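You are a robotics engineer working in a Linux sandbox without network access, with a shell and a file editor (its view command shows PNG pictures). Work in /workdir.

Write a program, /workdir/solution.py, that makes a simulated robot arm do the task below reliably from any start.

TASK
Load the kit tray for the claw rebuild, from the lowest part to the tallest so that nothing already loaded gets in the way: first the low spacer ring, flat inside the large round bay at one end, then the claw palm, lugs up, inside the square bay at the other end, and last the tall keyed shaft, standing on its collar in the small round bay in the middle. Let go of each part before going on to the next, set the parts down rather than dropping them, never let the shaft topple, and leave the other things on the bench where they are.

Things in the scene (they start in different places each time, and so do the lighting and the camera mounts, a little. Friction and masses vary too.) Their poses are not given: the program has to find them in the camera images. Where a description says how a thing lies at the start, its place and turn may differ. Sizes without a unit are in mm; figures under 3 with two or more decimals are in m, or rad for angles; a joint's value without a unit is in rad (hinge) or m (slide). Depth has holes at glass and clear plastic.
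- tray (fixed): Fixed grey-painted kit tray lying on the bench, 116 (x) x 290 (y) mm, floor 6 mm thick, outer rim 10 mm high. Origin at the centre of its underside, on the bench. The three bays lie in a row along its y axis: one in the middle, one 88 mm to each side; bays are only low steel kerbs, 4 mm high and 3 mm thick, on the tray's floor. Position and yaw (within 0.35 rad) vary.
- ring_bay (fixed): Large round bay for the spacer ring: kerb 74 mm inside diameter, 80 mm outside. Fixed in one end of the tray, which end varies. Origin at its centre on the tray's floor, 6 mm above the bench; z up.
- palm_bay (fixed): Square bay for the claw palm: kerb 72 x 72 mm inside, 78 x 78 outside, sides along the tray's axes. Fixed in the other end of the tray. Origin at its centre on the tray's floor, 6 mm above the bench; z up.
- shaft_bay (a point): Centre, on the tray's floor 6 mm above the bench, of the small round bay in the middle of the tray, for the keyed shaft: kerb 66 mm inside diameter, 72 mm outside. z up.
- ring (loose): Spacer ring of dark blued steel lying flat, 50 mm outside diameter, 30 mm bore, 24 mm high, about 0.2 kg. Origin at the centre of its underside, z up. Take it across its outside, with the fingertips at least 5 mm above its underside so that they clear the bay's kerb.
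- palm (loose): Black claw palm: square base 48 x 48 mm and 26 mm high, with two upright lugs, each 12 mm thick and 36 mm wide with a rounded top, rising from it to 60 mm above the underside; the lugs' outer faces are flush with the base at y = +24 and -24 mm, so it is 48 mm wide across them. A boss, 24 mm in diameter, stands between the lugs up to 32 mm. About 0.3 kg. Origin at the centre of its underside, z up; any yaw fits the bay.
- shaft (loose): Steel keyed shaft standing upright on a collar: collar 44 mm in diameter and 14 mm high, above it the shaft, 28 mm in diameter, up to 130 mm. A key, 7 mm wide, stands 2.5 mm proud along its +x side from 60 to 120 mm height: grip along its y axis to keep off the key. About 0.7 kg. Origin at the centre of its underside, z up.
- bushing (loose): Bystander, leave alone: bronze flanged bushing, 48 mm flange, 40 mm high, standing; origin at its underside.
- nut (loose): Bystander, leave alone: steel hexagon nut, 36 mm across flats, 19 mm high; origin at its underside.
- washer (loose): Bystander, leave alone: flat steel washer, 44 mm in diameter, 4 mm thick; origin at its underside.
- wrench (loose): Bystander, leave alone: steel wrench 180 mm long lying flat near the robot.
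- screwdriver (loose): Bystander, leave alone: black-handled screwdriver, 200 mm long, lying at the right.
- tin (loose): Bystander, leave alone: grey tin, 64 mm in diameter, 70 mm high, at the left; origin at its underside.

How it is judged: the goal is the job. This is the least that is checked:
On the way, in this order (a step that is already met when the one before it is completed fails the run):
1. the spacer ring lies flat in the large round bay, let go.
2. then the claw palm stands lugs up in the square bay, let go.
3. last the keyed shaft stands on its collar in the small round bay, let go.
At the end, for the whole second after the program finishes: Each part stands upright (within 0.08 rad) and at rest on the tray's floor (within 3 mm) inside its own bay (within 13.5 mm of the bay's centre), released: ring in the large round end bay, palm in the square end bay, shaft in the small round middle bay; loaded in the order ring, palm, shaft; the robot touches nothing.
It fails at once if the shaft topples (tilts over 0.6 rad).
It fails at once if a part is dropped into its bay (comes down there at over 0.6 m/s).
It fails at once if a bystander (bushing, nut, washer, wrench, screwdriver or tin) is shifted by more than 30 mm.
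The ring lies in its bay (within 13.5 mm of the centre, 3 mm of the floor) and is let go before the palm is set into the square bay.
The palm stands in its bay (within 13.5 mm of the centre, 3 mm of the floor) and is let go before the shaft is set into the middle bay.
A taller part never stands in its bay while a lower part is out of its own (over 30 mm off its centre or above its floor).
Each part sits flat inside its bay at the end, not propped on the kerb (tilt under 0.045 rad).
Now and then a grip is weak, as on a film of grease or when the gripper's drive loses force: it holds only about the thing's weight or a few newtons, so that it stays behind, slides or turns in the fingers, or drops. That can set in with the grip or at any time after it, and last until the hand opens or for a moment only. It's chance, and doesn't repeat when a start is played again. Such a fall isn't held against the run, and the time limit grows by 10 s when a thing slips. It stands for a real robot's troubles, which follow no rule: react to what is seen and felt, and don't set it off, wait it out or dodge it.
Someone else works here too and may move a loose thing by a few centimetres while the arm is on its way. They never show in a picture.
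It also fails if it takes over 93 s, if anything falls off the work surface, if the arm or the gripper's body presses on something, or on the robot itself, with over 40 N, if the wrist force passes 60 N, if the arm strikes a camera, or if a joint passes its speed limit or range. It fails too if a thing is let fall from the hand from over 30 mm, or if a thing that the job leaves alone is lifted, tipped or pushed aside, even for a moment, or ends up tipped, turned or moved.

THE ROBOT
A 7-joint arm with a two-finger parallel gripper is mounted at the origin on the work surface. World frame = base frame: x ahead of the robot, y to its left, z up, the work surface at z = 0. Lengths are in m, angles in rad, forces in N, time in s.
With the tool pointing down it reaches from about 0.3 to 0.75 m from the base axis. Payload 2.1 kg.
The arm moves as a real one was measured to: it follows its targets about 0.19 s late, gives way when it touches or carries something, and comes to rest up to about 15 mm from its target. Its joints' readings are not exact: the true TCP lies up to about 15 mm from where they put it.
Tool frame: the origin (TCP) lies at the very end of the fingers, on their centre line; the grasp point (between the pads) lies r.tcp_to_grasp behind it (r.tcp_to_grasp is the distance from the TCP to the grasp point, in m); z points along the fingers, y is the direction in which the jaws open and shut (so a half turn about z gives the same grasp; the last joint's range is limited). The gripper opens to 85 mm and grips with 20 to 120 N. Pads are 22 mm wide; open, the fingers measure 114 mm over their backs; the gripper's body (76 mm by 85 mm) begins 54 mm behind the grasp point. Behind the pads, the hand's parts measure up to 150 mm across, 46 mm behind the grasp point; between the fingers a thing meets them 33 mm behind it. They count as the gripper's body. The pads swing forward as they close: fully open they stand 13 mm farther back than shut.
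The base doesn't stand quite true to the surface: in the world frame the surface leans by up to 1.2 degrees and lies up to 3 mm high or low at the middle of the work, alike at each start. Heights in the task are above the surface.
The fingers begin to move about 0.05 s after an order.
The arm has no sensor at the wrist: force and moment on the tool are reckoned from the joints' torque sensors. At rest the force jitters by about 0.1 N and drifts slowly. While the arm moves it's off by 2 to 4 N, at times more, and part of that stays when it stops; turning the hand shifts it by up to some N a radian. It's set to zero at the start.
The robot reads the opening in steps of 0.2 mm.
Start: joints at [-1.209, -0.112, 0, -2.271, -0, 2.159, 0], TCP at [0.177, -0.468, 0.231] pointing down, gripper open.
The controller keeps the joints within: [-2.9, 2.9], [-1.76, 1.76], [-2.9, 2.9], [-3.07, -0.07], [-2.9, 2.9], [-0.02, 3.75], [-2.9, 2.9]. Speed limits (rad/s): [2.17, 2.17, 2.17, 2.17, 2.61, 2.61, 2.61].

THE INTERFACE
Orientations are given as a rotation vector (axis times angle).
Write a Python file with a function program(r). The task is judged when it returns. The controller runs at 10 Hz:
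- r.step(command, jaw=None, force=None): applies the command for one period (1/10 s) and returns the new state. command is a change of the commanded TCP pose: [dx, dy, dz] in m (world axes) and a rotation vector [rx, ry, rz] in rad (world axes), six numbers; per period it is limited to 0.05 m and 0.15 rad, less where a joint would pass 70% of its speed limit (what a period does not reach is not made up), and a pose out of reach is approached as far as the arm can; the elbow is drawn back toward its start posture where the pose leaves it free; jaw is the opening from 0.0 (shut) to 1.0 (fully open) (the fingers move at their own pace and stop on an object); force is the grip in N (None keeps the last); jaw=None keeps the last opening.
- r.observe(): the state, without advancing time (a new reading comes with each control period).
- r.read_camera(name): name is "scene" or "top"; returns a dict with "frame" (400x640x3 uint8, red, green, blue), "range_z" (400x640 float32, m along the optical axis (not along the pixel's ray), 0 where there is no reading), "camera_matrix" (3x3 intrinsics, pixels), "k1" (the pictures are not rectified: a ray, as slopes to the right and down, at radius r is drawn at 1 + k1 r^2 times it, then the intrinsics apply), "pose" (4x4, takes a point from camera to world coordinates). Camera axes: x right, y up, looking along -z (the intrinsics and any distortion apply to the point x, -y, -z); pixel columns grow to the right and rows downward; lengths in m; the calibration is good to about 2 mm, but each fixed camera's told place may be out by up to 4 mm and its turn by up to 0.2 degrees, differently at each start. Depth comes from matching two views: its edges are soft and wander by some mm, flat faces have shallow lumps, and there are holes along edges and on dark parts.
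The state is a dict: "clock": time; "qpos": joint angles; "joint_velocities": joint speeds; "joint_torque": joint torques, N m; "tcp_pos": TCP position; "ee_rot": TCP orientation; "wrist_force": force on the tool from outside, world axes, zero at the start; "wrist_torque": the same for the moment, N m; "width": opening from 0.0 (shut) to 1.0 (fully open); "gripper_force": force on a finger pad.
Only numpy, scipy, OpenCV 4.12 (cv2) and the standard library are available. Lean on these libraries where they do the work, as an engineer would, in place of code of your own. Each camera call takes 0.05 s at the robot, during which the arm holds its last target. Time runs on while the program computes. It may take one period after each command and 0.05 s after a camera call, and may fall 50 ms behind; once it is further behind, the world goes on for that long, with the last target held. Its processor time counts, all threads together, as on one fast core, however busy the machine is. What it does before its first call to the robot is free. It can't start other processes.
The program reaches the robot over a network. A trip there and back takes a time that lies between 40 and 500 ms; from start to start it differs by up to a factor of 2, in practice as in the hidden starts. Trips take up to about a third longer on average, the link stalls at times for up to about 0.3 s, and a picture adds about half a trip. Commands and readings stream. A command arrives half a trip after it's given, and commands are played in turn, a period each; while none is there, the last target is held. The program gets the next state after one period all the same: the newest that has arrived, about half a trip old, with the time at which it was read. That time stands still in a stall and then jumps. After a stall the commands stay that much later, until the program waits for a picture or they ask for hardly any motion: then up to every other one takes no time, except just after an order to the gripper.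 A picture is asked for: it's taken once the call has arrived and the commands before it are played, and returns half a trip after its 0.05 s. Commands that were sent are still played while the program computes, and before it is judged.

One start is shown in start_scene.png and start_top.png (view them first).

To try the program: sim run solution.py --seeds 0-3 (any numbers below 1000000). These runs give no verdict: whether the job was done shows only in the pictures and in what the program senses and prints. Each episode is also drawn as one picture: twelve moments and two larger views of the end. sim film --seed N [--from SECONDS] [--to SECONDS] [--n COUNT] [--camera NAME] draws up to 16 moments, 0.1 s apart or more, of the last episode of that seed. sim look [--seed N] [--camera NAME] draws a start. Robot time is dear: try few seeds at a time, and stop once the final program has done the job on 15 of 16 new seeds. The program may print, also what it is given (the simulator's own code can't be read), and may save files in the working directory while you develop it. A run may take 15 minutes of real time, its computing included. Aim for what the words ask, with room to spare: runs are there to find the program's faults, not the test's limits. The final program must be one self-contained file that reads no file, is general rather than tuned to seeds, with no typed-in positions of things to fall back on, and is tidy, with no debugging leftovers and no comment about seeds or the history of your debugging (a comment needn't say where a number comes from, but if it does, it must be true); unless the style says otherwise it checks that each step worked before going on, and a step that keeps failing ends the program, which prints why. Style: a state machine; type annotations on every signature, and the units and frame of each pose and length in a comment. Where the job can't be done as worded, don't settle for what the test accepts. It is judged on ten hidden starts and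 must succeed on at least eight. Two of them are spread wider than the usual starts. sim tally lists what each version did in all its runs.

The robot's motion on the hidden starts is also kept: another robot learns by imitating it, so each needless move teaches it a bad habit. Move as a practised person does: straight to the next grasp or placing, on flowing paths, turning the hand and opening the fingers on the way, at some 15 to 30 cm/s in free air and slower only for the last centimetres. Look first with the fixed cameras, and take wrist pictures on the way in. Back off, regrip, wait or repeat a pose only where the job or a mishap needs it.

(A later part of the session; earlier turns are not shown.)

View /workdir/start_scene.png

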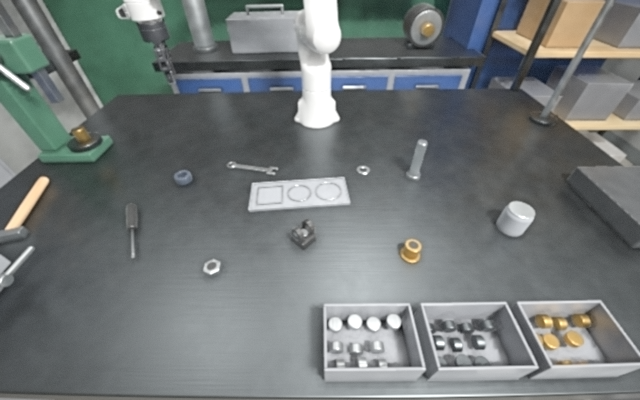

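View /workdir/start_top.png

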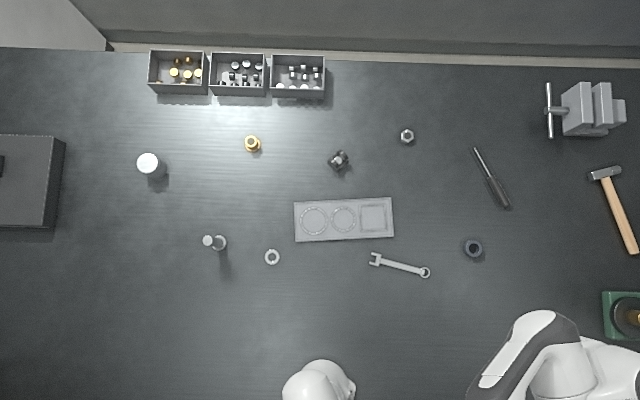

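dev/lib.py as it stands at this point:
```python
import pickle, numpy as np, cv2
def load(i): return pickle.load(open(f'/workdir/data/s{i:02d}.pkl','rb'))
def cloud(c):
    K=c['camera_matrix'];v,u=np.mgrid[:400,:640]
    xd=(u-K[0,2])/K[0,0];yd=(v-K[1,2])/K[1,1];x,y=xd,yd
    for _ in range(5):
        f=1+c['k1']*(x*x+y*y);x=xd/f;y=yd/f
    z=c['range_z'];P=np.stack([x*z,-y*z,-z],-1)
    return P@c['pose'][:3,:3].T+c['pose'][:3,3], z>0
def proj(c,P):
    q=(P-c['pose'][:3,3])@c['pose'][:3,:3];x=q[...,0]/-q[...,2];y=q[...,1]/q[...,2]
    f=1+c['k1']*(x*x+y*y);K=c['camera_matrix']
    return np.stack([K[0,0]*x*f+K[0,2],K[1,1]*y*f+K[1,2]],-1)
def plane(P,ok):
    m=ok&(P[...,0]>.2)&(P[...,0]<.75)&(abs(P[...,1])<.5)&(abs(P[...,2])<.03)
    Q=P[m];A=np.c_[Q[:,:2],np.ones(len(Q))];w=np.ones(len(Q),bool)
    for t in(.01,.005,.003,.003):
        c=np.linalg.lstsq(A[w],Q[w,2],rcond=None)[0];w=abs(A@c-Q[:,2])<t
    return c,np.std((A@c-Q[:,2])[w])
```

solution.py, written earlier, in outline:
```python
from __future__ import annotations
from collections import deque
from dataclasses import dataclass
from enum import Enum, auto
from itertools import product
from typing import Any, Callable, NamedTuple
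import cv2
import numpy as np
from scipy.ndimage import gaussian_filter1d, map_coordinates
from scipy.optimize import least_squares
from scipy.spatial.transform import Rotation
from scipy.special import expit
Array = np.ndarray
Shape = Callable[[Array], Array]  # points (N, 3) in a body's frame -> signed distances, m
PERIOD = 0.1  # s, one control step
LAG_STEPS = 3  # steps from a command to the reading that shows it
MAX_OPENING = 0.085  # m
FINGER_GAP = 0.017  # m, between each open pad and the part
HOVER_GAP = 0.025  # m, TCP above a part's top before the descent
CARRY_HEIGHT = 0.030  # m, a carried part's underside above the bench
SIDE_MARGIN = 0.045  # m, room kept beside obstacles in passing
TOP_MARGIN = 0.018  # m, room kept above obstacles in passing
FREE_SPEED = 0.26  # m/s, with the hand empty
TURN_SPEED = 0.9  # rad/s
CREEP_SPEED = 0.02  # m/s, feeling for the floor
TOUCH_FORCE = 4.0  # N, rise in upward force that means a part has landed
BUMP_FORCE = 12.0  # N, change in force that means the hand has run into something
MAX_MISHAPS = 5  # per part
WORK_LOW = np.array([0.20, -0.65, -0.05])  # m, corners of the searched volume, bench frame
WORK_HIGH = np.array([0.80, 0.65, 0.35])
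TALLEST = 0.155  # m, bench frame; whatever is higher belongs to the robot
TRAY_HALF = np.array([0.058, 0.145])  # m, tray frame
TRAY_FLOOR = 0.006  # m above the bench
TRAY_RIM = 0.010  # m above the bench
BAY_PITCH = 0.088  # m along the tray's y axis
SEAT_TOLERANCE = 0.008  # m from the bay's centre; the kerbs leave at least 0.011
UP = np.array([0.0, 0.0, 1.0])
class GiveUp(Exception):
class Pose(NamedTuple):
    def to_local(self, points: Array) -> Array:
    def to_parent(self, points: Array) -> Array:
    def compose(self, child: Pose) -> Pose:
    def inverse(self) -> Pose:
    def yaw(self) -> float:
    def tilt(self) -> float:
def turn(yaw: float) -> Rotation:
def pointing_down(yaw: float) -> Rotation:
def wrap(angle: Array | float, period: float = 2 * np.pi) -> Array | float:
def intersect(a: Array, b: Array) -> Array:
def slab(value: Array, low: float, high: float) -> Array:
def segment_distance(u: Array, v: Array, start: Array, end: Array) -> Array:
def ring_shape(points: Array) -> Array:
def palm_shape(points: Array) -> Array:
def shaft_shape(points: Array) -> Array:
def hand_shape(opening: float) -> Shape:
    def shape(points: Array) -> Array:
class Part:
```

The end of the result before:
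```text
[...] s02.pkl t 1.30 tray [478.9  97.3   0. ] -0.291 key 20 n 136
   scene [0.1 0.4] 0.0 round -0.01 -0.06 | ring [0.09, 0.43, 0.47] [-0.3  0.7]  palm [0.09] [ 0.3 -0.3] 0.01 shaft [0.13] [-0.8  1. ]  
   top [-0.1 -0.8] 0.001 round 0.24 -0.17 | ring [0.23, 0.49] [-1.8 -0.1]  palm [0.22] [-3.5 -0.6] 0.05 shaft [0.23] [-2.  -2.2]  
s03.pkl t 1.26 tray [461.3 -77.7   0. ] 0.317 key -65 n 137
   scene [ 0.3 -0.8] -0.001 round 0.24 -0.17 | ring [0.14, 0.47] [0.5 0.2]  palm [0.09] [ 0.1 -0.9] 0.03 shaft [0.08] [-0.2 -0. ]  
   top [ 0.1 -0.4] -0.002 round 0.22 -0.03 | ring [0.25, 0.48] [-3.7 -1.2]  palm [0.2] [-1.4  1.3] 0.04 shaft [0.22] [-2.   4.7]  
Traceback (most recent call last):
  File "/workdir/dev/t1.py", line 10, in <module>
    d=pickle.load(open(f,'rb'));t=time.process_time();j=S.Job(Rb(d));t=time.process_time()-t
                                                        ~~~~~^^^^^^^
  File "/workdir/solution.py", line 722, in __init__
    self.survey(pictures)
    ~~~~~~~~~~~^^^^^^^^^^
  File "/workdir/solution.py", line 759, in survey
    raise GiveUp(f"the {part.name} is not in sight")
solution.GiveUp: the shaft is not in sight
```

```bash
cd /workdir/dev; wc -l ../solution.py; cat > t2.py <<'E'
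import sys,time,glob;sys.path.insert(0,'/workdir')
from lib import *
import solution as S
np.set_printoptions(suppress=True,linewidth=170,precision=1)
d=load(4)
V=[S.View(S.Camera(d[n+'0']),d[n+'0']) for n in('scene','top')]
for pts in(V[0].points,V[1].points,np.vstack([v.points for v in V])):
  print()
  for x in S.standing_things(pts):
    h=np.percentile(x[:,2],95);c,r=cv2.minEnclosingCircle(x[x[:,2]>.6*h,:2].astype('f4'));print(len(x),np.array(c)*1e3,round(h*1e3),round(2e3*r))
ims=[]
for i in range(8):
    d=load(i);row=[]
    for n in('scene','top'):
        v=S.View(S.Camera(d[n+'0']),d[n+'0']);t=S.find_tray(v)
        y,x=np.meshgrid(np.arange(-.16,.16,.0006),np.arange(-.07,.07,.0006));P=t.to_parent(np.dstack([x,y,x*0+.008]))
        g=v.brightness(P);g=np.clip((g-np.median(g))*3+128,0,255).astype('u1');g=cv2.cvtColor(g,cv2.COLOR_GRAY2BGR)
        for a in(-.088,0,.088):
            for dx,dy in((.0385,0),(-.0385,0),(0,0),(0,.0385),(0,-.0385)): cv2.circle(g,(int((a+dy+.16)/.0006),int((dx+.07)/.0006)),2,(0,0,255),-1)
        row.append(g)
    ims.append(np.hstack(row))
cv2.imwrite('../pics/h.png',np.hstack([np.vstack(ims[:4]),np.vstack(ims[4:])]))
E
python3 t2.py; OMP_NUM_THREADS=1 OPENBLAS_NUM_THREADS=1 python3 -m cProfile -s cumtime t1.py 2>&1| grep -E "solution|pkl" | head -30
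```

View /workdir/pics/h.png

```text
1050 ../solution.py

321 [468.  428.9] 129 45
155 [ 557.1 -350.3] 24 48
235 [ 610.7 -496.7] 26 97
800 [670.5 449.2] 70 64
185 [ 706.6 -203.8] 20 44
444 [712.1 -17.3] 58 55
209 [703.1 263.2] 41 33
179 [ 760.3 -636.4] 81 79

174 [472.1 431.2] 131 34
140 [ 551.9 -352.2] 25 53
257 [ 611.4 -494.8] 27 121
420 [668.  448.5] 73 64
221 [705.3 -17.4] 59 52
118 [ 703.8 -207. ] 21 42
108 [697.2 266.6] 43 32
106 [ 756.5 -642.3] 88 87

495 [468.  428.9] 130 45
295 [ 554.3 -350.3] 25 53
492 [ 611.4 -494.8] 27 121
1220 [668.6 444.5] 71 66
665 [709.5 -17.4] 59 60
25 [ 710.2 -438.6] 17 50
303 [ 706.5 -204.9] 21 45
317 [701.3 264. ] 42 37
285 [ 756.9 -639.6] 85 87
s00.pkl t 0.62 tray [496.2 -93.1   0. ] 0.056 key -175 n 127
s01.pkl t 0.63 tray [ 429.6 -124.9    0. ] -0.339 key 25 n 139
s02.pkl t 0.57 tray [478.9  97.3   0. ] -0.291 key 20 n 136
s03.pkl t 0.57 tray [461.3 -77.7   0. ] 0.317 key -65 n 137
        5    0.002    0.000    2.625    0.525 solution.py:711(__init__)
        5    0.010    0.002    1.996    0.399 solution.py:742(survey)
      215    0.026    0.000    1.275    0.006 solution.py:335(find_part)
        1    0.000    0.000    1.249    1.249 solution.py:1(<module>)
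       23    0.596    0.026    1.079    0.047 solution.py:230(__init__)
       61    0.002    0.000    0.973    0.016 solution.py:313(fit_shape)
       18    0.099    0.005    0.859    0.048 solution.py:383(find_tray)
       10    0.076    0.008    0.626    0.063 solution.py:249(__init__)
       15    0.010    0.001    0.502    0.033 solution.py:744(<genexpr>)
      359    0.091    0.000    0.437    0.001 solution.py:396(outside)
     1059    0.015    0.000    0.376    0.000 solution.py:327(residuals)
      124    0.357    0.003    0.357    0.003 solution.py:75(to_parent)
      341    0.038    0.000    0.247    0.001 solution.py:401(residuals)
     2298    0.204    0.000    0.204    0.000 solution.py:72(to_local)
        8    0.000    0.000    0.180    0.022 solution.py:768(shaft_in)
      533    0.036    0.000    0.146    0.000 solution.py:129(palm_shape)
      382    0.011    0.000    0.110    0.000 solution.py:307(misfit)
     1120    0.095    0.000    0.100    0.000 solution.py:322(moved)
     3420    0.096    0.000    0.096    0.000 solution.py:108(intersect)
       39    0.038    0.001    0.091    0.002 solution.py:293(clusters)
       33    0.089    0.003    0.089    0.003 solution.py:270(within)
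       10    0.033    0.003    0.076    0.008 solution.py:275(level_on_bench)
       21    0.024    0.001    0.067    0.003 solution.py:302(standing_things)
       36    0.003    0.000    0.065    0.002 solution.py:408(roundness)
      204    0.000    0.000    0.064    0.000 solution.py:319(<lambda>)
       72    0.004    0.000    0.044    0.001 solution.py:411(contrast)
```

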